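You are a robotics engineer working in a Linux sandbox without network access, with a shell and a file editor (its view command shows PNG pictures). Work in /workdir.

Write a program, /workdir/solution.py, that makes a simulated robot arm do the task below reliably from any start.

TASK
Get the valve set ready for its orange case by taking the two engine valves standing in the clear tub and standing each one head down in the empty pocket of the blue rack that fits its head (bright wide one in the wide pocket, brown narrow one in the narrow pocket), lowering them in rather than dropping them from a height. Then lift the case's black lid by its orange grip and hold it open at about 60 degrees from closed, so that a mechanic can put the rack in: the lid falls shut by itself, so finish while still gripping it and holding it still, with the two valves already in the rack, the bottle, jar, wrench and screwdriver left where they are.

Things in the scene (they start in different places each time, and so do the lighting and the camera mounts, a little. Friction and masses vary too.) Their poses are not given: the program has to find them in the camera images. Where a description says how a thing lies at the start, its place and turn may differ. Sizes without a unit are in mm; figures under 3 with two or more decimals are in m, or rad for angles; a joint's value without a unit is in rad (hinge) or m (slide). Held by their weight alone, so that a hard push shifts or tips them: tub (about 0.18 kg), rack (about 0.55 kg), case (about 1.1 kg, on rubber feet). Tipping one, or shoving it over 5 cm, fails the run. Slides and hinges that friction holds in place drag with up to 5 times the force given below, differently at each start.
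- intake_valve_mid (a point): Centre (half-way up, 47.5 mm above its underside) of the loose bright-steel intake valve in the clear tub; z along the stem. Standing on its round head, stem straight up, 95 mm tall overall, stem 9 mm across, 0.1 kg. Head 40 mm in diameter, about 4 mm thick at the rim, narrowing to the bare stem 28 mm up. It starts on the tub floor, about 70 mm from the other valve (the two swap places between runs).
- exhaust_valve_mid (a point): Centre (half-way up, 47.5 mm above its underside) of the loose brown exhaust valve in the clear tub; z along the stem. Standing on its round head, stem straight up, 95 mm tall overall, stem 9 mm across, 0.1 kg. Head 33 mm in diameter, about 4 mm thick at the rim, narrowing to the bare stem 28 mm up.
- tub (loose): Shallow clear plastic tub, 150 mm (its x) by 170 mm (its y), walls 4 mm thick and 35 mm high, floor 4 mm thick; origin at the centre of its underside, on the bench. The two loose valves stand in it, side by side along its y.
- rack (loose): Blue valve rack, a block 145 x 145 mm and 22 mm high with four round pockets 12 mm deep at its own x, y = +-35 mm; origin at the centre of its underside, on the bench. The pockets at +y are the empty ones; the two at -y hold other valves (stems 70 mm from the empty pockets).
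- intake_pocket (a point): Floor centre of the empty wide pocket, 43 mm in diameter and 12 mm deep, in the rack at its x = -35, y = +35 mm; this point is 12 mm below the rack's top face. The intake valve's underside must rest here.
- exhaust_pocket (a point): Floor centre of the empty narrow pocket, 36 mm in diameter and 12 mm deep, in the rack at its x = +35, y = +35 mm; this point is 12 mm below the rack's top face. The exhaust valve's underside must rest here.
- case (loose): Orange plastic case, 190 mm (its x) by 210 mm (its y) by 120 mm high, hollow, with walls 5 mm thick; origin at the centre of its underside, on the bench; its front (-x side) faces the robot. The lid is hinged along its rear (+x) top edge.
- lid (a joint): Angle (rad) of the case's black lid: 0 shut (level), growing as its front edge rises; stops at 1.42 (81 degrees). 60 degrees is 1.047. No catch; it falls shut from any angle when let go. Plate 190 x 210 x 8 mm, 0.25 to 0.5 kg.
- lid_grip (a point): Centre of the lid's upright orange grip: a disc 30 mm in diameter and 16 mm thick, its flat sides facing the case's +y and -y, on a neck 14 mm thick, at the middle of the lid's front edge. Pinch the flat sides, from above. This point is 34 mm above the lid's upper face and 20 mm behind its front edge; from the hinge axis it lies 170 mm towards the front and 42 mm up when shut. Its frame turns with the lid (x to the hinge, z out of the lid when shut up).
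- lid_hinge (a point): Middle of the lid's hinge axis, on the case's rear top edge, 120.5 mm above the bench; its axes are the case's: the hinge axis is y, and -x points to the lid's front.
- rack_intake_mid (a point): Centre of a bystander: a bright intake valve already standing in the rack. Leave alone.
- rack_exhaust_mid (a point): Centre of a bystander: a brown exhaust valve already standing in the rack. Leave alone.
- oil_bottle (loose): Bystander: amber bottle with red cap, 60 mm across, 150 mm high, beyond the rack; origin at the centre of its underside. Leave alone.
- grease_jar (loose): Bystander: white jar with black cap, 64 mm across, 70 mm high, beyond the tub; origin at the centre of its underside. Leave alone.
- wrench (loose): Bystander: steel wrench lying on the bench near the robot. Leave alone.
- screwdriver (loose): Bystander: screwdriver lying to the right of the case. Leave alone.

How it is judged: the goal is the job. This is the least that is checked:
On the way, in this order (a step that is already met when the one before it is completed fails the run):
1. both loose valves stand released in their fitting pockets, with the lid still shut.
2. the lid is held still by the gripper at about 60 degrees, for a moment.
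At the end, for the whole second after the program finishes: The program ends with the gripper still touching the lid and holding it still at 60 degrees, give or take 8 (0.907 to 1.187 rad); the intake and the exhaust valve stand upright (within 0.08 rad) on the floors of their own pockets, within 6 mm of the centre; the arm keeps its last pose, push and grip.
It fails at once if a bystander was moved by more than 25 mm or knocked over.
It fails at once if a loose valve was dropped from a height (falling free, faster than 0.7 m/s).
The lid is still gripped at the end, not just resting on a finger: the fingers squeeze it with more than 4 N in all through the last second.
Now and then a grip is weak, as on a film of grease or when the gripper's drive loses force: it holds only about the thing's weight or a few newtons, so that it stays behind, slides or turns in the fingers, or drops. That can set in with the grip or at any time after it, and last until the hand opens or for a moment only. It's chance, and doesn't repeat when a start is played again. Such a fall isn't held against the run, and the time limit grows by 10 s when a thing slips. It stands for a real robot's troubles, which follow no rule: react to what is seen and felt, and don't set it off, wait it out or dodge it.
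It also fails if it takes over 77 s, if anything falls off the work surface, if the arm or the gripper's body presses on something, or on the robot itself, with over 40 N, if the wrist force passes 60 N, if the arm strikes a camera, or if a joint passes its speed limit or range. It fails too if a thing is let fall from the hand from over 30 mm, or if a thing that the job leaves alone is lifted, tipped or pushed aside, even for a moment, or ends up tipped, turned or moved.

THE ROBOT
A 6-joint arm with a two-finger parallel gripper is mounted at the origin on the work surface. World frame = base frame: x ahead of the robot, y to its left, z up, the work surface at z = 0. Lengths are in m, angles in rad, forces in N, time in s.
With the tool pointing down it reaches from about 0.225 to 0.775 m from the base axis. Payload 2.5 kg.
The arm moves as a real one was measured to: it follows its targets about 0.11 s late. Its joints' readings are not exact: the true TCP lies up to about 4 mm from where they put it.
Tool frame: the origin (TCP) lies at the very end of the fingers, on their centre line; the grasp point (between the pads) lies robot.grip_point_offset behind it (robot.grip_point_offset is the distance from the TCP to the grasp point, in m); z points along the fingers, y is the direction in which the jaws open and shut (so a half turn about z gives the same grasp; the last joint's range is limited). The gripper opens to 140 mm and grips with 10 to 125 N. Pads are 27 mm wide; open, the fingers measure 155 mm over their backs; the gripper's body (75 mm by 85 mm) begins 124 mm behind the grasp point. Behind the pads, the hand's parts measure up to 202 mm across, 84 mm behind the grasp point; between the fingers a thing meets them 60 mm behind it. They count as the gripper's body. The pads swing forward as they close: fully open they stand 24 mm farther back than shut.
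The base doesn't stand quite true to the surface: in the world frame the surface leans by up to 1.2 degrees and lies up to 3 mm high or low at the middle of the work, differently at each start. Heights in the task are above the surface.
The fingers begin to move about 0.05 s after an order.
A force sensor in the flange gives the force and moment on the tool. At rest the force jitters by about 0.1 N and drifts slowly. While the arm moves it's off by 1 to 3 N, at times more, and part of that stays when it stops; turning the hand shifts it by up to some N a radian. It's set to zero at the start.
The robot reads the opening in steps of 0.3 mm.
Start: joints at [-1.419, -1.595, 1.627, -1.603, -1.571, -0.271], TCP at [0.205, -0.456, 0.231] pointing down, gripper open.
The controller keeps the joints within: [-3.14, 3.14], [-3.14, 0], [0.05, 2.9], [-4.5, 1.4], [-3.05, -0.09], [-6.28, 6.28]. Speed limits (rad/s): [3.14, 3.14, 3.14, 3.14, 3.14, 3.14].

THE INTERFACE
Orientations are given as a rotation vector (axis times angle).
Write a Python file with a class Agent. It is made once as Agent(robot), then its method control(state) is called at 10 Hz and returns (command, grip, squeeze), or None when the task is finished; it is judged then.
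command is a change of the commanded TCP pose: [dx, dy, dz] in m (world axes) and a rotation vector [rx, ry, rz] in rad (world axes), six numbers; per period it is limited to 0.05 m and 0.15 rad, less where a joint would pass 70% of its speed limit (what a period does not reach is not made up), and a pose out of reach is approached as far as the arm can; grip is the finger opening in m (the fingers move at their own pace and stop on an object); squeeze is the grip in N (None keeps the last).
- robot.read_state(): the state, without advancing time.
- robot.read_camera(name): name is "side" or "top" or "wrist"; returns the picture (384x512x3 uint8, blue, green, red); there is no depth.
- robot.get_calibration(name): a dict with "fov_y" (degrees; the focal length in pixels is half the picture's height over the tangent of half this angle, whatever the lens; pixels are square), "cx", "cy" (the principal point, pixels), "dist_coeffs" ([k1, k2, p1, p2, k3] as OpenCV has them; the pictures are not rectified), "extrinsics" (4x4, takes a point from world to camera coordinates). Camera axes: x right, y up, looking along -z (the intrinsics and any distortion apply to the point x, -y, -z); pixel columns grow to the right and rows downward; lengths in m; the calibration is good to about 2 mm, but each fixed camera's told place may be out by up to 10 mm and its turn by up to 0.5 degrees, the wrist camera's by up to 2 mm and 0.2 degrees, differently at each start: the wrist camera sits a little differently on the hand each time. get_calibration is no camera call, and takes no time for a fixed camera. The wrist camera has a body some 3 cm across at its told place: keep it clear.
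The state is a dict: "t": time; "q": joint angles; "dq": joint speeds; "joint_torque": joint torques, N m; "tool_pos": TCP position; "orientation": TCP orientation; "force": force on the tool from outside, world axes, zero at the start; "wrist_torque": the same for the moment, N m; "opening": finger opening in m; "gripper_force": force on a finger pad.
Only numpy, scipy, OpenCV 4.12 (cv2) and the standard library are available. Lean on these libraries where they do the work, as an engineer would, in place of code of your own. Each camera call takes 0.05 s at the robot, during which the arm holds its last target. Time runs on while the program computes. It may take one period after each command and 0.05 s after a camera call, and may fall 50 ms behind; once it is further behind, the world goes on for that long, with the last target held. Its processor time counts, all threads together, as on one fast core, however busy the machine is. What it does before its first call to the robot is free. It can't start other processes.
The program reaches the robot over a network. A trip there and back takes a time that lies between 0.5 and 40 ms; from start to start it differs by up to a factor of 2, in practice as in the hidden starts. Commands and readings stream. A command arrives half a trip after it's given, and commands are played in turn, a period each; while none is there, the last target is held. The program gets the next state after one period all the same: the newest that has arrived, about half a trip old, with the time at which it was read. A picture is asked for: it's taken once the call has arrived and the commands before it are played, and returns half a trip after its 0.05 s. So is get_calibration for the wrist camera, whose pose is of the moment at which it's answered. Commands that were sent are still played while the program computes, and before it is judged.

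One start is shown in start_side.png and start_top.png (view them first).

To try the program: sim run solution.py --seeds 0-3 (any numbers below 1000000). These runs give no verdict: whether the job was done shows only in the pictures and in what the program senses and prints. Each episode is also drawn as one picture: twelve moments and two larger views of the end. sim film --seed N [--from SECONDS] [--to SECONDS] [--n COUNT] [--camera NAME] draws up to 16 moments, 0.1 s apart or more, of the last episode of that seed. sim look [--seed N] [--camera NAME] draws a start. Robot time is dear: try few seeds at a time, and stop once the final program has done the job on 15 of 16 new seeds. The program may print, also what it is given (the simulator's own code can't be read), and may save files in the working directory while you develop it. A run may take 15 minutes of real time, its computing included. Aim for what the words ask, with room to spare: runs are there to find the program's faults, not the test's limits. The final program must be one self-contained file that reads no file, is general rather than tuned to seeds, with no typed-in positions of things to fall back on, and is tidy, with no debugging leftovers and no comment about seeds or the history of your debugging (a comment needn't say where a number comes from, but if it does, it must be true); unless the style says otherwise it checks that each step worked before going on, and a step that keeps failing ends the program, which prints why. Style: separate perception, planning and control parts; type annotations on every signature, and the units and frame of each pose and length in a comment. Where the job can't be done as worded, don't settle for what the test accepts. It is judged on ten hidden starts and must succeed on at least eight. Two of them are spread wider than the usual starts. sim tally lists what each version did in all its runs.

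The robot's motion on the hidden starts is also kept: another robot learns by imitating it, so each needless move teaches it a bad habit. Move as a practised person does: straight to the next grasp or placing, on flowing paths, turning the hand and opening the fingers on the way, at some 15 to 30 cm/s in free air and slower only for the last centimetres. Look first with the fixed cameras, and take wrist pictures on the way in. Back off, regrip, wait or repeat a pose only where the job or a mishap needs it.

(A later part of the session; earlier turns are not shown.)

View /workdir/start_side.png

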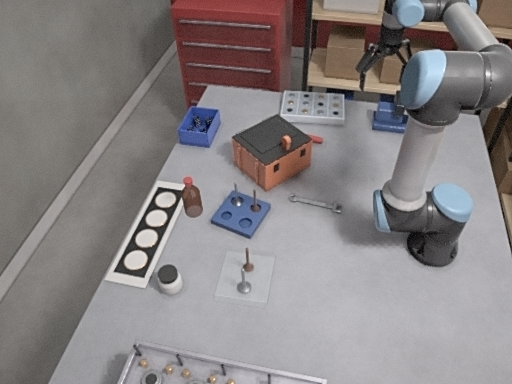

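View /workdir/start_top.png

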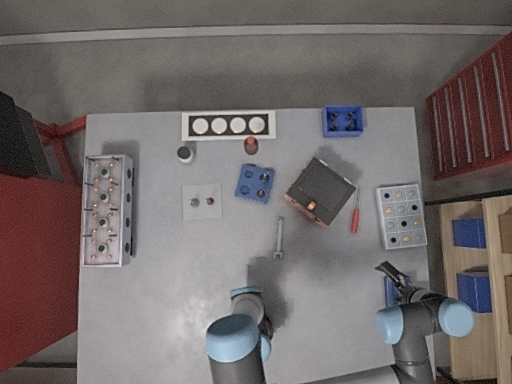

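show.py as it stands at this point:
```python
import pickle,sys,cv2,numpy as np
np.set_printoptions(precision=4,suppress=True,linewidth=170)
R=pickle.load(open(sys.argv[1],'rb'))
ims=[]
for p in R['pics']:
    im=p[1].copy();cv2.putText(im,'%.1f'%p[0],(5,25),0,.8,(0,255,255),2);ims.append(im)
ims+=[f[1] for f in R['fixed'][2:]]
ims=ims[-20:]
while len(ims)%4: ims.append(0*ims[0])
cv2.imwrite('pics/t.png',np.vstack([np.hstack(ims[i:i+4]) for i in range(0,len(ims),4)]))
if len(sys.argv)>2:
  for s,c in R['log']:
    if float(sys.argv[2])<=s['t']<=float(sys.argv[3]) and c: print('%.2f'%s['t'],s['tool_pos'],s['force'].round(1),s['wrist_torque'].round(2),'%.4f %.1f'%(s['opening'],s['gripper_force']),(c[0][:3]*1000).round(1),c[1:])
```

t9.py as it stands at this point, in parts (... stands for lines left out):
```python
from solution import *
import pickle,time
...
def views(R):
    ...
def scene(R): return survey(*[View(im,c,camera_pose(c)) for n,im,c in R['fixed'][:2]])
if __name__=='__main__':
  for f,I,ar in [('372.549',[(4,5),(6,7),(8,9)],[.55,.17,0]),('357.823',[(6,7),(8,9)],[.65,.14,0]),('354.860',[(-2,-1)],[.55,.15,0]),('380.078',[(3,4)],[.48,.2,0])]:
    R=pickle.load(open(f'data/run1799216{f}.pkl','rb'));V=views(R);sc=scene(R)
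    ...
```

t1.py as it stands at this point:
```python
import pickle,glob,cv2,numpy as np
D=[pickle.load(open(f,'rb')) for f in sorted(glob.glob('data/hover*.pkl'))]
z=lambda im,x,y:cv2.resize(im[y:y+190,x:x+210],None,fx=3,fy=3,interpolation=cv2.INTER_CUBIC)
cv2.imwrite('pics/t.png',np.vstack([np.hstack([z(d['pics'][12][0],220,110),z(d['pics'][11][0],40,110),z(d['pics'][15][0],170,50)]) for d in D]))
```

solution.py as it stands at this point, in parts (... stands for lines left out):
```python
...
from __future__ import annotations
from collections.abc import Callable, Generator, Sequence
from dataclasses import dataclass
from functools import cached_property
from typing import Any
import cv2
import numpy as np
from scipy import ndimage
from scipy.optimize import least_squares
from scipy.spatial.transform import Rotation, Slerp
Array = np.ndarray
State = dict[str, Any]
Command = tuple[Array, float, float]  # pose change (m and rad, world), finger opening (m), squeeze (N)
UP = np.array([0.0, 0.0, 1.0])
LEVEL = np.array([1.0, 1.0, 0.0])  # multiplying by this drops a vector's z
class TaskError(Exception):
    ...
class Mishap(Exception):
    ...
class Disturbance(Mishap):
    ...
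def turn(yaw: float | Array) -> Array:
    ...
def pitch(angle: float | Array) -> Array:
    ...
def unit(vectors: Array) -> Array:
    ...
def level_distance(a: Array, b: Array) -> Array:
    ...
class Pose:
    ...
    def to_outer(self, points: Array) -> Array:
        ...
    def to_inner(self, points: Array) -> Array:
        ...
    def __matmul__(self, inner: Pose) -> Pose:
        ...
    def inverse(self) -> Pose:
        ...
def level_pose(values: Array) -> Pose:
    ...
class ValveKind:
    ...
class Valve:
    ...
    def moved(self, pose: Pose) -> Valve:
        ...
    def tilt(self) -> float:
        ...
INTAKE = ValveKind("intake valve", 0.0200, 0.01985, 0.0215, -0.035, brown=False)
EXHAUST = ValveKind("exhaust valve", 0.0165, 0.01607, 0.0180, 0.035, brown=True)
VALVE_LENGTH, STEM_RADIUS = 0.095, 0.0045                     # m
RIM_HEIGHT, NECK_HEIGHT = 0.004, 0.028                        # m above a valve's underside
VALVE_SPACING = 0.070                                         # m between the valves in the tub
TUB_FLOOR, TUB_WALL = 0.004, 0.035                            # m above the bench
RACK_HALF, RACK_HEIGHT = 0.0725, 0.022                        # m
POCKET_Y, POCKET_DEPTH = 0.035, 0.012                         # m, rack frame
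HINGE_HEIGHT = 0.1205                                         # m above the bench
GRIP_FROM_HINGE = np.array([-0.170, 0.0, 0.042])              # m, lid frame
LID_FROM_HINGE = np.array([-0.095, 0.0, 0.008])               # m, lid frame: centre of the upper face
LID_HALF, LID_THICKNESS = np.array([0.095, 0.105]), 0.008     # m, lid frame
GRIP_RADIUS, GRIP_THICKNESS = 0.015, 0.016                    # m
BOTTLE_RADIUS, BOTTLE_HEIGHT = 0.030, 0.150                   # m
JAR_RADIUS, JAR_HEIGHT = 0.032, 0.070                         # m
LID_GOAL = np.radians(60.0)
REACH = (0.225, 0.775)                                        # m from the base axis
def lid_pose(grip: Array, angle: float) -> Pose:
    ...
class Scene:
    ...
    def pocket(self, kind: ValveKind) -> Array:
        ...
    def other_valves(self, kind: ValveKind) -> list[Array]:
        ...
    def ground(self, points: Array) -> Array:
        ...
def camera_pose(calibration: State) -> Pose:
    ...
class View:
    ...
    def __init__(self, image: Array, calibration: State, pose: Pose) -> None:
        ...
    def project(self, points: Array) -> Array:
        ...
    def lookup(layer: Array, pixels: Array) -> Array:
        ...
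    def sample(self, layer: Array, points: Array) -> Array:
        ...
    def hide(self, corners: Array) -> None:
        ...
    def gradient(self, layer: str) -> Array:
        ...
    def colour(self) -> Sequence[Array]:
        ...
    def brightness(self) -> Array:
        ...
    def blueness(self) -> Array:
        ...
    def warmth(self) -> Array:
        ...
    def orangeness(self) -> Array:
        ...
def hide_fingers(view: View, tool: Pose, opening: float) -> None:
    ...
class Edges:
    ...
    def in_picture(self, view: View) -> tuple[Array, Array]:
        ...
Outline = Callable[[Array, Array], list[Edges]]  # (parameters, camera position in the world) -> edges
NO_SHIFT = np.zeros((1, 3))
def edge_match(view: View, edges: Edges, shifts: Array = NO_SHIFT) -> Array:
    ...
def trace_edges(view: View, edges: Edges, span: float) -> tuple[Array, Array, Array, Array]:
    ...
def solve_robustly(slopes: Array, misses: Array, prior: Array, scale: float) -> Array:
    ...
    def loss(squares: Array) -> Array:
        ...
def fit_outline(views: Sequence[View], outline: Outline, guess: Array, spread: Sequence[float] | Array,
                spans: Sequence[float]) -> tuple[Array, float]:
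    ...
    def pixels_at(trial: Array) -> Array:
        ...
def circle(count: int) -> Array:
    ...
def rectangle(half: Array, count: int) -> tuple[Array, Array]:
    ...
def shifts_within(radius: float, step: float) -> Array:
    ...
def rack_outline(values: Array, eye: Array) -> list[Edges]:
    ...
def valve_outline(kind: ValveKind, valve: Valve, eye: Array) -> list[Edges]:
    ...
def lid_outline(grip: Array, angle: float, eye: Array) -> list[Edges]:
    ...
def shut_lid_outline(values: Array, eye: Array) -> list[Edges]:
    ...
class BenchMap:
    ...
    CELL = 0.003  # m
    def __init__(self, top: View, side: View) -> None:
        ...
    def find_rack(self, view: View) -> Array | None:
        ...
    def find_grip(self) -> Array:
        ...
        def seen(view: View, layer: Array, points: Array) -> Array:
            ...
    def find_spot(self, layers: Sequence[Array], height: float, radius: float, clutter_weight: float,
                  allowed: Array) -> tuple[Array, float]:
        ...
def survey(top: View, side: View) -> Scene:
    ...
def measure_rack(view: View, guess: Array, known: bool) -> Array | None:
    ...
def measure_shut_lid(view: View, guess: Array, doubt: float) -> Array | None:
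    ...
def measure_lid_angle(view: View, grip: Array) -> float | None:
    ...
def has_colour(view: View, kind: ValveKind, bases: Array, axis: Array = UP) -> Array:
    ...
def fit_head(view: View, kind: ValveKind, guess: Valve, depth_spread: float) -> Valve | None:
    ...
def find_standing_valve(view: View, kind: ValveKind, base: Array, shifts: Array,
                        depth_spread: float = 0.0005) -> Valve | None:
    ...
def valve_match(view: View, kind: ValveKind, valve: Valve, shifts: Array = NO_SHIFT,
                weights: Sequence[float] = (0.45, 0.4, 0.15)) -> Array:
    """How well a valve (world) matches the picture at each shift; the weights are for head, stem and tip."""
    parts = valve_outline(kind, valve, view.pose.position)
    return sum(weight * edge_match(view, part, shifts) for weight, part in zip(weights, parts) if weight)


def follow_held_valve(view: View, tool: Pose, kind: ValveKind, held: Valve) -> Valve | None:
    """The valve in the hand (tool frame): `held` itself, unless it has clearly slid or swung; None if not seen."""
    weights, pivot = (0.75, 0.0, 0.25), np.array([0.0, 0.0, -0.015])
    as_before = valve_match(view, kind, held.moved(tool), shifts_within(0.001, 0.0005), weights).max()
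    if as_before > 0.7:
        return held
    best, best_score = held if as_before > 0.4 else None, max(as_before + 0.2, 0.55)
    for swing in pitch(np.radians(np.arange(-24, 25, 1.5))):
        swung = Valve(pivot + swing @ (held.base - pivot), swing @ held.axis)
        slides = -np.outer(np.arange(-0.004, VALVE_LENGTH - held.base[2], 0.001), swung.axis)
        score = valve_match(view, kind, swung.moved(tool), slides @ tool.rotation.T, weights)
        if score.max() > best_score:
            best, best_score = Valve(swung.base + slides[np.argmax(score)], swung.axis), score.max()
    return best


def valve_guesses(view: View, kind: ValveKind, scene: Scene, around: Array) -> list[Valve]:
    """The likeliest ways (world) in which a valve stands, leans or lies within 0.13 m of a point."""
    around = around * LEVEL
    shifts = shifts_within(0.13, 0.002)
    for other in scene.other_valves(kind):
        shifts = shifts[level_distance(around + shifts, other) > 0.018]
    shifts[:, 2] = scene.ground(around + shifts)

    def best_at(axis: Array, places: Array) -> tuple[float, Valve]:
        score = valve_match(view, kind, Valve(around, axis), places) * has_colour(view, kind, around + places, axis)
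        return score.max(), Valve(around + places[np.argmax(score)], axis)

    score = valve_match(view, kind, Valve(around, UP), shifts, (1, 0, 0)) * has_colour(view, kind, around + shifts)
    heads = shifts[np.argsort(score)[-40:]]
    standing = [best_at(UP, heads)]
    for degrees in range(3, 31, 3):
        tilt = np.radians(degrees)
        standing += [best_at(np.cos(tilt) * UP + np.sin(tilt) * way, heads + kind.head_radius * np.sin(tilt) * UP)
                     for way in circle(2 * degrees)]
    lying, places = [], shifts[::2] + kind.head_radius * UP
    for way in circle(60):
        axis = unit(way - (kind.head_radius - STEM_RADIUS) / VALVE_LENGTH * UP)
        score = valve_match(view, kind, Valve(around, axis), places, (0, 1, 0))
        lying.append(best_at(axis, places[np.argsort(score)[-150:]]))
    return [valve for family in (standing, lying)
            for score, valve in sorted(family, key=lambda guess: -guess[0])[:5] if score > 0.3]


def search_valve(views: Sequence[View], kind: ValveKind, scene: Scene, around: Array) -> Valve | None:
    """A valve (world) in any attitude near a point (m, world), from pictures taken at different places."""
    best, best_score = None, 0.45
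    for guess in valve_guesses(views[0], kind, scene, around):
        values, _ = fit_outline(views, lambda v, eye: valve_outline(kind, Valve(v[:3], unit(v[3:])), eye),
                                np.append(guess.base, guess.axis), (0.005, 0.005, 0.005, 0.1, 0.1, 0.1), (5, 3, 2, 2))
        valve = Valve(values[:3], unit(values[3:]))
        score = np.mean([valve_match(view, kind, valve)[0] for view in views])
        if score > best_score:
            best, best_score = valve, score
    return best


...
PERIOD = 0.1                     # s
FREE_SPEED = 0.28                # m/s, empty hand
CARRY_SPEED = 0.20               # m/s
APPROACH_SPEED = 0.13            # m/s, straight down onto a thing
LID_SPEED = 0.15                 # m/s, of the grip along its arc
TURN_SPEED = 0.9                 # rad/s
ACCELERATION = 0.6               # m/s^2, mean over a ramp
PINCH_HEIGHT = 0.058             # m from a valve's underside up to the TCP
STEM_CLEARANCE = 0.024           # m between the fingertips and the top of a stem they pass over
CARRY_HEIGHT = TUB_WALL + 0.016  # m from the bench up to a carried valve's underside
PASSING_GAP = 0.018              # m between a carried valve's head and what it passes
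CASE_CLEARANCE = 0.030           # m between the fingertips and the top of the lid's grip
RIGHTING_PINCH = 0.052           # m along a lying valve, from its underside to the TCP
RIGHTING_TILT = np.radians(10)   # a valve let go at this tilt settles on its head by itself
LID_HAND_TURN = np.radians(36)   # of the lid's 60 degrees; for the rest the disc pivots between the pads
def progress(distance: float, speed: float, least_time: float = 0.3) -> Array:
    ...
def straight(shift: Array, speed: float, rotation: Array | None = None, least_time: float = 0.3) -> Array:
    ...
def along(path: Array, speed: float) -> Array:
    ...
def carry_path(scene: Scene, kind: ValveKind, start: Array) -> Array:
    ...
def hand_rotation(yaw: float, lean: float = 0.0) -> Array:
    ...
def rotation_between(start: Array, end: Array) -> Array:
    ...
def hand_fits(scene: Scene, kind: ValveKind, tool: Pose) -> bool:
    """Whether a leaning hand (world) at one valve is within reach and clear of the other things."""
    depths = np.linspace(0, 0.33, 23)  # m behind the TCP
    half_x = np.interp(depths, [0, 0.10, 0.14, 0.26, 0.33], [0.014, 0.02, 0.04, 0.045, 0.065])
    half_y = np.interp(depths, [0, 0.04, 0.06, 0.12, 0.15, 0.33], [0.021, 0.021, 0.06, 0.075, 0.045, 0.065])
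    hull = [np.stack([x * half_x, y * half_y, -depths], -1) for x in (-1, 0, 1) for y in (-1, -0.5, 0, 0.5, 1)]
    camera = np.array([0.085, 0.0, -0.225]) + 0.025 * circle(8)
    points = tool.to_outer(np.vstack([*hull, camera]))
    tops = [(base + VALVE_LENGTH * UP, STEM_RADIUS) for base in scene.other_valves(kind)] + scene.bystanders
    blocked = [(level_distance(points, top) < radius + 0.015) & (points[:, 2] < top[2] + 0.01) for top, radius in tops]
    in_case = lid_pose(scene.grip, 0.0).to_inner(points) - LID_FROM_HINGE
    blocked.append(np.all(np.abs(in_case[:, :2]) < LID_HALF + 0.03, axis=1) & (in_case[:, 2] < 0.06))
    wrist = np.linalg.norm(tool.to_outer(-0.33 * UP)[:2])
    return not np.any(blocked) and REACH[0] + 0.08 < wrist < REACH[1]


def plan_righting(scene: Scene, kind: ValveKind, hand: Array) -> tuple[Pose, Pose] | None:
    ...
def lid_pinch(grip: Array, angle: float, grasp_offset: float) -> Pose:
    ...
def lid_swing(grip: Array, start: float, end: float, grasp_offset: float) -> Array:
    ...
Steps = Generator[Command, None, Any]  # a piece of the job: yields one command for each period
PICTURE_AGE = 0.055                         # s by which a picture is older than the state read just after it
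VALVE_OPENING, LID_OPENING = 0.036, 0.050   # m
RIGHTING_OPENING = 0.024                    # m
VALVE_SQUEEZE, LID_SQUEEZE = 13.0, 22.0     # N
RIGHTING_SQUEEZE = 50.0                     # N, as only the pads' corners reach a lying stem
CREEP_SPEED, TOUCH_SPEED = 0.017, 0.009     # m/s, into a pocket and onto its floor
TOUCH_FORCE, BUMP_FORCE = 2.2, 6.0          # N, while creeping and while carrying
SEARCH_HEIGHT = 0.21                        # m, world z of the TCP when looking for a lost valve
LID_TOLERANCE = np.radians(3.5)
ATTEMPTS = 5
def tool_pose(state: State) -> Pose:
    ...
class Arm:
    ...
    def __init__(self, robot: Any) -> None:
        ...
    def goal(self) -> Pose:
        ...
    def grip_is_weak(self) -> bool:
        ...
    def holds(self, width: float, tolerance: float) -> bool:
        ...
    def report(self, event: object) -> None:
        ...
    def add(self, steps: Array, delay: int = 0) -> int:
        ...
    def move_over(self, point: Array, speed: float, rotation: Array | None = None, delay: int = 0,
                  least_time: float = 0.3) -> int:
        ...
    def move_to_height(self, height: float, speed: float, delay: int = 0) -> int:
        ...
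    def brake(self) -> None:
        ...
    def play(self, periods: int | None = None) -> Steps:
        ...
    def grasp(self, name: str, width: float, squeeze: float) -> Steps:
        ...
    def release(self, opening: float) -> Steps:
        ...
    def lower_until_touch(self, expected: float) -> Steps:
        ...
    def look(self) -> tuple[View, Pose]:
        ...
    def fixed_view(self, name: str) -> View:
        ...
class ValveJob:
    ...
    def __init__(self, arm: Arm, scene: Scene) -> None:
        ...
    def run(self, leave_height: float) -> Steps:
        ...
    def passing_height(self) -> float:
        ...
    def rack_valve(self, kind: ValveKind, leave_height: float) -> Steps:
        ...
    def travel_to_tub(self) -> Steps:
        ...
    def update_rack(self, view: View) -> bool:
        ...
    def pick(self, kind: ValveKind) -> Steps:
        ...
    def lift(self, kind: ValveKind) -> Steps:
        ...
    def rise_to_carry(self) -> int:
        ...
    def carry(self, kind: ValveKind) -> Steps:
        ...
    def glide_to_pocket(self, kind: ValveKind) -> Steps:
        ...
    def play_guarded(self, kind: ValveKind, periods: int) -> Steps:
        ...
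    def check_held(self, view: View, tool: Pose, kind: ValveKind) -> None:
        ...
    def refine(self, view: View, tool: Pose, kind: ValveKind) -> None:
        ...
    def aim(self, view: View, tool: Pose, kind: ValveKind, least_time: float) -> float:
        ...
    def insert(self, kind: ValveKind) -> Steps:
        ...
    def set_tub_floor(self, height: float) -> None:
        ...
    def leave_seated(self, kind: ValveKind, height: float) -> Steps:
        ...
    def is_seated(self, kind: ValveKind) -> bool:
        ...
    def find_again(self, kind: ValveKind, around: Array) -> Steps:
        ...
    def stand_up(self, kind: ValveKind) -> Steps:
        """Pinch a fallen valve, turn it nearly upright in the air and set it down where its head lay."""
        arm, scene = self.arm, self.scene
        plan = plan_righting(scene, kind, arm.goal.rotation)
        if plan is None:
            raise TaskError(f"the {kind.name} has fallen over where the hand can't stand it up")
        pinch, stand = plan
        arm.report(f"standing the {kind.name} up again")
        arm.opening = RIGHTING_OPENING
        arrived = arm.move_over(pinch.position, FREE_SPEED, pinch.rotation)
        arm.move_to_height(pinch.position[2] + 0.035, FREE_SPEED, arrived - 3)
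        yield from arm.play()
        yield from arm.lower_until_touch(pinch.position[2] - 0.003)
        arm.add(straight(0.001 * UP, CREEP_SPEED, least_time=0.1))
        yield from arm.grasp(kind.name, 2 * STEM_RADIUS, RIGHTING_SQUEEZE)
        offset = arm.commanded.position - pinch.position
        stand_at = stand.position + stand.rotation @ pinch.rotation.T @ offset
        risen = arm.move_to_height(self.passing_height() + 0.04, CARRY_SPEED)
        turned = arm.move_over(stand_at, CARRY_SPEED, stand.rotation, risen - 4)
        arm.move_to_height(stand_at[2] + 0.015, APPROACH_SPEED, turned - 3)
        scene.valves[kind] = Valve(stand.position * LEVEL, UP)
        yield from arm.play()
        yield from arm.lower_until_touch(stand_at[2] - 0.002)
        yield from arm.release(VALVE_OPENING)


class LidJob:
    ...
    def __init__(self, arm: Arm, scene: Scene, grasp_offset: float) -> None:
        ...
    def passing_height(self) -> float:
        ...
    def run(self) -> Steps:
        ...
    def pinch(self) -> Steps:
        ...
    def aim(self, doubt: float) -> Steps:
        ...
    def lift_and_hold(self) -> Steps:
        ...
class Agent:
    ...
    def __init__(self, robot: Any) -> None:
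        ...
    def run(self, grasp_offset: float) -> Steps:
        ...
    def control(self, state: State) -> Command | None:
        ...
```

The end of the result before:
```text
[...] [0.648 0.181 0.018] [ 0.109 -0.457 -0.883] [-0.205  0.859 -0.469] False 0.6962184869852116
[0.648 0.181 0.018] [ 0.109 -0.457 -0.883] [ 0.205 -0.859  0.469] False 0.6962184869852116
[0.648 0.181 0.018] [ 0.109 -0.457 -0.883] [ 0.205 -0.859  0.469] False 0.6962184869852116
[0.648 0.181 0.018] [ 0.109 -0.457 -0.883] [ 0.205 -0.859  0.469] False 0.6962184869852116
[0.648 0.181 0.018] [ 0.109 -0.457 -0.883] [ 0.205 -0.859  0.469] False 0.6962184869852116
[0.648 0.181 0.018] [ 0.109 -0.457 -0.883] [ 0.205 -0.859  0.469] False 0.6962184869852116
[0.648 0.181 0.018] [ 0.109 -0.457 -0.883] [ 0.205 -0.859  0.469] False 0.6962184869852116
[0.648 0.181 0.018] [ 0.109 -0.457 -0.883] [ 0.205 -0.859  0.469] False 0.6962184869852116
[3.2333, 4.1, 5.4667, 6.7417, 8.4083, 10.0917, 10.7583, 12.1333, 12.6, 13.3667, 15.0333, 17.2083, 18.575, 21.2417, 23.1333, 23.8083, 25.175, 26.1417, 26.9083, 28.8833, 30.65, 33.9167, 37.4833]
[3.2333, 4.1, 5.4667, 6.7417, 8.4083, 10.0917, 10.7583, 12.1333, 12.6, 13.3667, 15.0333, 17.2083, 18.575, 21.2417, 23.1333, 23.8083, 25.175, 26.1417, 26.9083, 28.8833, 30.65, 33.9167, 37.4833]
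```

```bash
cd /workdir; python3 - <<'E'
s=open('solution.py').read()
def rep(a,b):
    global s
    assert s.count(a)==1,(s.count(a),a)
    s=s.replace(a,b)
rep("[0.021, 0.021, 0.06, 0.075, 0.045, 0.065]","[0.021, 0.021, 0.05, 0.065, 0.045, 0.065]")
rep("radius + 0.015) & (points[:, 2] < top[2] + 0.01)","radius + 0.012) & (points[:, 2] < top[2] + 0.005)")
rep("shifts[::2] + kind","shifts + kind")
rep("pinch.position[2] - 0.003)","pinch.position[2] - 0.010)")
rep("pinch.position[2] + 0.035, FREE_SPEED","pinch.position[2] + 0.035, CARRY_SPEED")
rep('''        score = valve_match(view, kind, Valve(around, axis), places) * has_colour(view, kind, around + places, axis)
        return score.max(), Valve(around + places[np.argmax(score)], axis)''','''        score = whole_valve_match(view, kind, Valve(around, axis), places)
        return score.max(), Valve(around + places[np.argmax(score)], axis)''')
rep("np.mean([valve_match(view, kind, valve)[0] for view in views])","np.mean([whole_valve_match(view, kind, valve)[0] for view in views])")
rep('''def follow_held_valve''','''def whole_valve_match(view: View, kind: ValveKind, valve: Valve, shifts: Array = NO_SHIFT) -> Array:
    """Like valve_match, but also asking for the right colour, which a shadow or another thing lacks."""
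    score = valve_match(view, kind, valve, shifts) * has_colour(view, kind, valve.base + shifts, valve.axis)
    if kind.brown:
        spine = valve.base + np.outer(np.linspace(0.005, VALVE_LENGTH - 0.005, 12), valve.axis)
        score *= np.clip(view.sample(view.warmth, spine + shifts[:, None]) / 0.05, 0.3, 1).mean(1)
    return score


def follow_held_valve''')
rep("best, best_score = None, 0.45","best, best_score = None, 0.4")
open('solution.py','w').write(s)
E
sed -i 's/\[(3,4)\]/[(4,5)]/' t9.py; python3 t9.py | head -14
mk(){ (cat solution.py rec.py; echo "FAULTS=lambda g:$1"; cat fault.py) > dev.py; }
mk "{'exhaust valve':(int(g.integers(8,19)),2,.002),'intake valve':(int(g.integers(8,19)),2,.002)}"; sim run dev.py --seeds 15-20 | grep -v -e drawn -e grip.\\[
```

```text
372.549 Valve(base=array([0.539, 0.161, 0.022]), axis=array([ 0.988, -0.002, -0.156])) 2.6 [array([0.595]), array([0.776])]
    None
372.549 Valve(base=array([0.541, 0.161, 0.028]), axis=array([ 0.993,  0.053, -0.109])) 3.2 [array([0.668]), array([0.638])]
    None
372.549 Valve(base=array([0.54 , 0.165, 0.023]), axis=array([ 0.993, -0.074, -0.091])) 3.4 [array([0.549]), array([0.55])]
    None
357.823 Valve(base=array([0.66 , 0.13 , 0.019]), axis=array([-0.242,  0.957, -0.157])) 3.0 [array([0.818]), array([0.835])]
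    (array([ 0.158, -0.623, -0.766]), array([-0.185,  0.732, -0.656]))
357.823 Valve(base=array([0.66 , 0.13 , 0.017]), axis=array([-0.222,  0.975, -0.016])) 3.0 [array([0.809]), array([0.857])]
    (array([ 0.142, -0.627, -0.766]), array([-0.145,  0.639, -0.755]))
354.860 Valve(base=array([0.553, 0.15 , 0.016]), axis=array([ 0.103, -0.995,  0.011])) 2.9 [array([0.565]), array([0.617])]
    (array([-0.049,  0.467, -0.883]), array([ 0.714, -0.319, -0.624]))
380.078 Valve(base=array([0.485, 0.201, 0.003]), axis=array([-0.002,  0.001,  1.   ])) 3.0 [array([0.908]), array([0.761])]
Valve(base=array([0.573, 0.285, 0.004]), axis=array([0., 0., 1.]))
seed 15: ran (49.57 s, 6.05 s of it while the program computed)
  peaks (forces smoothed over 0.04 s; joint_speed as a share of its limit): {'wrist_N': 10.7, 'joint_speed': 0.39}
  printed:
    faults {'exhaust valve': (12, 2, 0.002), 'intake valve': (15, 2, 0.002)}
    inject exhaust valve 6.2
    6.3 s: the grip on the exhaust valve has loosened
    6.7 s: the exhaust valve slipped out of the fingers
    found Valve(base=array([0.6293, 0.1635, 0.0204]), axis=array([ 0.1869, -0.9823, -0.0119]))
    9.4 s: standing the exhaust valve up again
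    found Valve(base=array([0.6372, 0.1512, 0.0003]), axis=array([ 0.0034, -0.0108,  0.9999]))
    depth True 0.009704203055002192
    seated 0.7564615243327856
    inject intake valve 43.1
    43.2 s: the grip on the intake valve has loosened
    43.5 s: the intake valve slipped out of the fingers
    found Valve(base=array([0.6205, 0.091 , 0.0286]), axis=array([ 0.9909, -0.1081, -0.0801]))
    Stopped: the intake valve has fallen over where the hand can't stand it up
    data/run1799216730.723.pkl
seed 16: ran (27.11 s, 2.12 s of it while the program computed)
  peaks (forces smoothed over 0.04 s; joint_speed as a share of its limit): {'wrist_N': 10.08, 'joint_speed': 0.4}
  printed:
    faults {'exhaust valve': (18, 2, 0.002), 'intake valve': (15, 2, 0.002)}
    inject exhaust valve 7.0
    7.1 s: the grip on the exhaust valve has loosened
    7.9 s: the exhaust valve is set down to be gripped anew
    found Valve(base=array([0.5965, 0.1374, 0.0216]), axis=array([0.0279, 0.0037, 0.9996]))
    inject intake valve 16.2
    16.3 s: the grip on the intake valve has loosened
    17.0 s: the intake valve has shifted between the pads
    depth True 0.01128077498386544
    seated 0.8718297801405579
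    angle 59.56673359334838
    data/run1799216691.654.pkl
seed 17: stopped at 43.78 s: the arm or the gripper's body pressed on something with over 40 N (arm wrist2 on lid_c0) (43.78 s, 4.17 s of it while the program computed)
  peaks (forces smoothed over 0.04 s; joint_speed as a share of its limit): {'wrist_N': 12.96, 'joint_speed': 0.69}
  printed:
    faults {'exhaust valve': (9, 2, 0.002), 'intake valve': (10, 2, 0.002)}
    inject exhaust valve 5.8
    5.9 s: the grip on the exhaust valve has loosened
    depth True 0.008709509048255876
    seated 0.46656962595158635
    inject intake valve 13.3
    13.4 s: the grip on the intake valve has loosened
    13.7 s: the intake valve slipped out of the fingers
    found Valve(base=array([0.6607, 0.2698, 0.0342]), axis=array([-0.965 , -0.1382, -0.2229]))
    16.3 s: standing the intake valve up again
    found Valve(base=array([0.6331, 0.2705, 0.0229]), axis=array([-0.2179, -0.9681, -0.124 ]))
seed 18: ran (60.74 s, 6.76 s of it while the program computed)
  peaks (forces smoothed over 0.04 s; joint_speed as a share of its limit): {'wrist_N': 13.78, 'joint_speed': 0.36}
  printed:
    faults {'exhaust valve': (18, 2, 0.002), 'intake valve': (14, 2, 0.002)}
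    inject exhaust valve 6.9
    7.0 s: the grip on the exhaust valve has loosened
    7.3 s: the exhaust valve slipped out of the fingers
    found Valve(base=array([0.5214, 0.1715, 0.0214]), axis=array([-0.0536,  0.9898, -0.1318]))
    10.0 s: standing the exhaust valve up again
    found Valve(base=array([0.521 , 0.1811, 0.0023]), axis=array([-0.0051, -0.0008,  1.    ]))
    depth True 0.01059465681837593
    seated 0.8482548911645376
    inject intake valve 42.8
    42.9 s: the grip on the intake valve has loosened
    43.2 s: the intake valve slipped out of the fingers
    found Valve(base=array([0.4442, 0.2403, 0.0019]), axis=array([-0.0022,  0.0065,  1.    ]))
    depth True 0.011137466244003066
    seated 0.9264791775149408
    angle 57.60981451761938
    data/run1799216750.347.pkl
seed 19: ran (78.22 s, 14.18 s of it while the program computed)
  peaks (forces smoothed over 0.04 s; joint_speed as a share of its limit): {'wrist_N': 13.21, 'joint_speed': 0.4}
  printed:
    faults {'exhaust valve': (18, 2, 0.002), 'intake valve': (10, 2, 0.002)}
    inject exhaust valve 6.9
    7.0 s: the grip on the exhaust valve has loosened
    8.7 s: the exhaust valve has shifted between the pads
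    10.0 s: the exhaust valve has shifted between the pads
    11.2 s: the exhaust valve has shifted between the pads
    12.4 s: the exhaust valve has shifted between the pads
    15.4 s: the exhaust valve is set down to be gripped anew
    found Valve(base=array([0.507 , 0.0333, 0.0423]), axis=array([ 0.9947,  0.0285, -0.0988]))
    19.1 s: standing the exhaust valve up again
    found Valve(base=array([0.5316, 0.0274, 0.0175]), axis=array([-0.0109, -0.0061,  0.9999]))
    depth True 0.014493858408627255
    seated 0.8354350387626315
    inject intake valve 49.1
    49.2 s: the grip on the intake valve has loosened
    49.5 s: the intake valve slipped out of the fingers
    found Valve(base=array([ 0.5373,  0.265 , -0.0139]), axis=array([0.0738, 0.0878, 0.9934]))
    56.2 s: the fingers missed the intake valve
    found Valve(base=array([0.5408, 0.2681, 0.0022]), axis=array([ 0.0527, -0.0016,  0.9986]))
    63.1 s: the fingers missed the intake valve
    found Valve(base=array([ 0.5402,  0.2659, -0.0003]), axis=array([0.0683, 0.0388, 0.9969]))
    71.1 s: the fingers missed the intake valve
    found Valve(base=array([0.5411, 0.2783, 0.0123]), axis=array([ 0.0438, -0.1316,  0.9903]))
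    data/run1799216848.046.pkl
seed 20: ran (11.94 s, 2.27 s of it while the program computed)
  peaks (forces smoothed over 0.04 s; joint_speed as a share of its limit): {'wrist_N': 2.81, 'joint_speed': 0.26}
  printed:
    faults {'exhaust valve': (10, 2, 0.002), 'intake valve': (15, 2, 0.002)}
    inject exhaust valve 5.2
    5.3 s: the grip on the exhaust valve has loosened
    5.6 s: the exhaust valve slipped out of the fingers
    found Valve(base=array([0.5341, 0.1588, 0.0175]), axis=array([ 0.9731,  0.1331, -0.1881]))
    Stopped: the exhaust valve has fallen over where the hand can't stand it up
    data/run1799216747.420.pkl
6 run
```

```bash
cd /workdir; cat > sh2.py <<'E'
import pickle,sys,cv2,numpy as np
ims=[]
for f,a,b in [('691.654',6.5,16),('691.654',16.5,21),('848.046',7.2,13),('848.046',49.6,64)]:
    for p in pickle.load(open(f'data/run1799216{f}.pkl','rb'))['pics']:
        if a<p[0]<b:
            im=cv2.resize(p[1][50:310,110:430],None,fx=1.25,fy=1.25,interpolation=cv2.INTER_CUBIC);cv2.putText(im,'%s %.1f'%(f,p[0]),(5,25),0,.7,(0,255,255),2);ims.append(im)
print(len(ims));ims=ims[:25]
while len(ims)%5: ims.append(0*ims[0])
cv2.imwrite('pics/t.png',np.vstack([np.hstack(ims[i:i+5]) for i in range(0,len(ims),5)]))
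E
python3 sh2.py; sim film --seed 17 --from 14 --to 43.7 --n 16 --camera side
```

View /workdir/pics/t.png

View /workdir/pics/part_2_17.png

```text
31
picture: /workdir/pics/part_2_17.png
```

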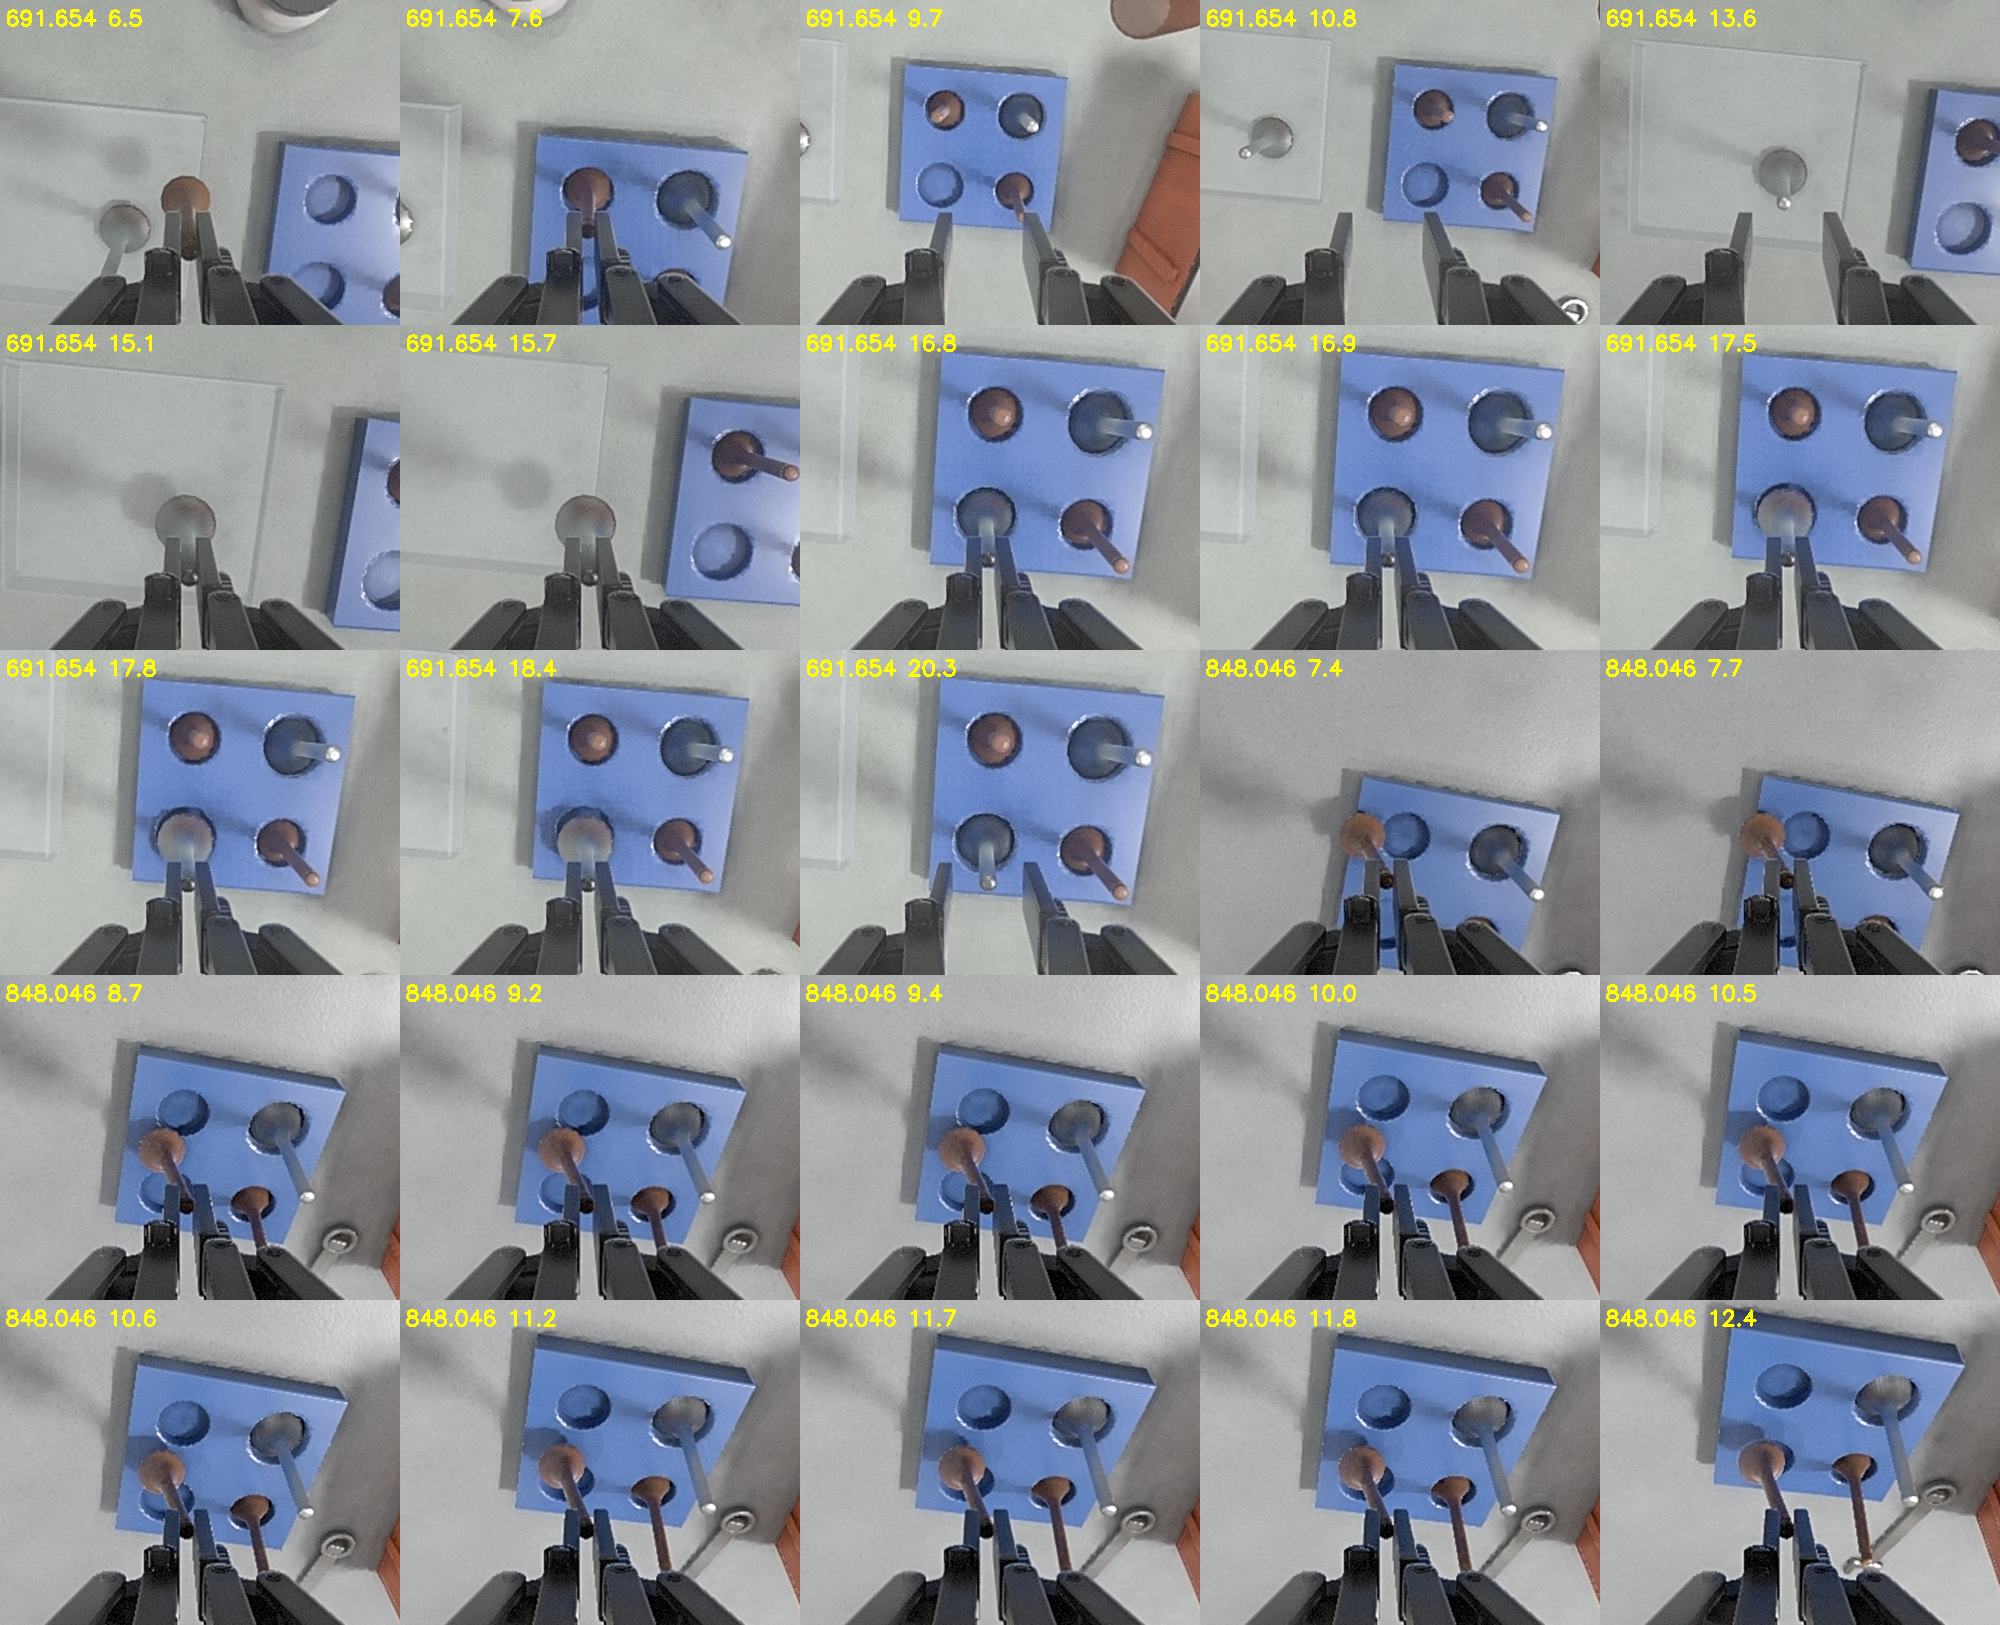

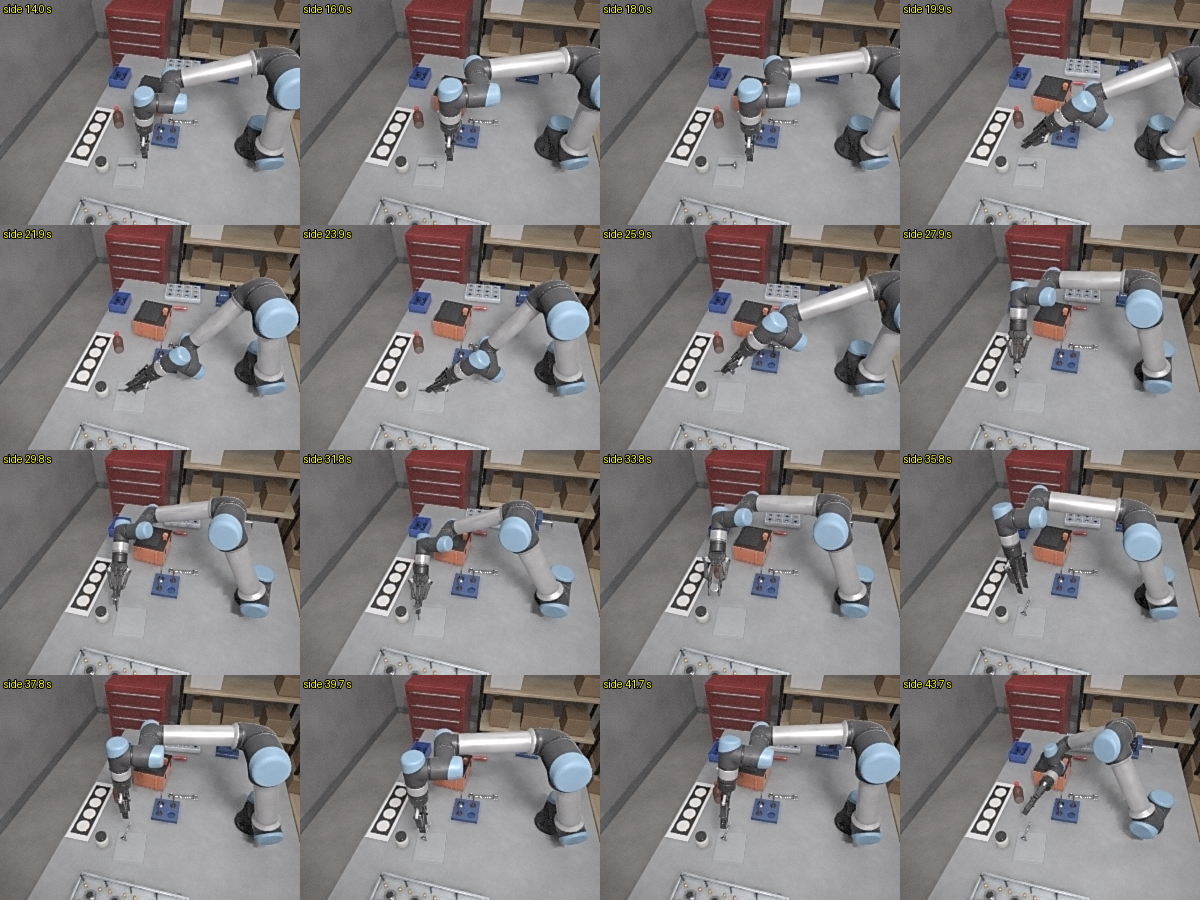

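```bash
cd /workdir; python3 - <<'E'
import pickle,numpy as np
from scipy.spatial.transform import Rotation as Ro
np.set_printoptions(precision=3,suppress=True,linewidth=170)
for f in ('848.046','750.347'):
  L=pickle.load(open(f'data/run1799216{f}.pkl','rb'))['log']
  p=L[0][0]['tool_pos'].copy();r=Ro.from_rotvec(L[0][0]['orientation'])
  for i,(s,c) in enumerate(L[:-1]):
    if i%20==0 and 8<s['t']<60: print('%.1f'%s['t'],s['tool_pos'],s['tool_pos']-p,(Ro.from_rotvec(s['orientation'])*r.inv()).magnitude().round(3),s['q'].round(2),c[1])
    p+=c[0][:3];r=Ro.from_rotvec(c[0][3:])*r
E
python3 show.py data/run1799216848.046.pkl
```

View /workdir/pics/t.png

```text
Traceback (most recent call last):
  File "<stdin>", line 8, in <module>
AttributeError: 'float' object has no attribute 'round'
```

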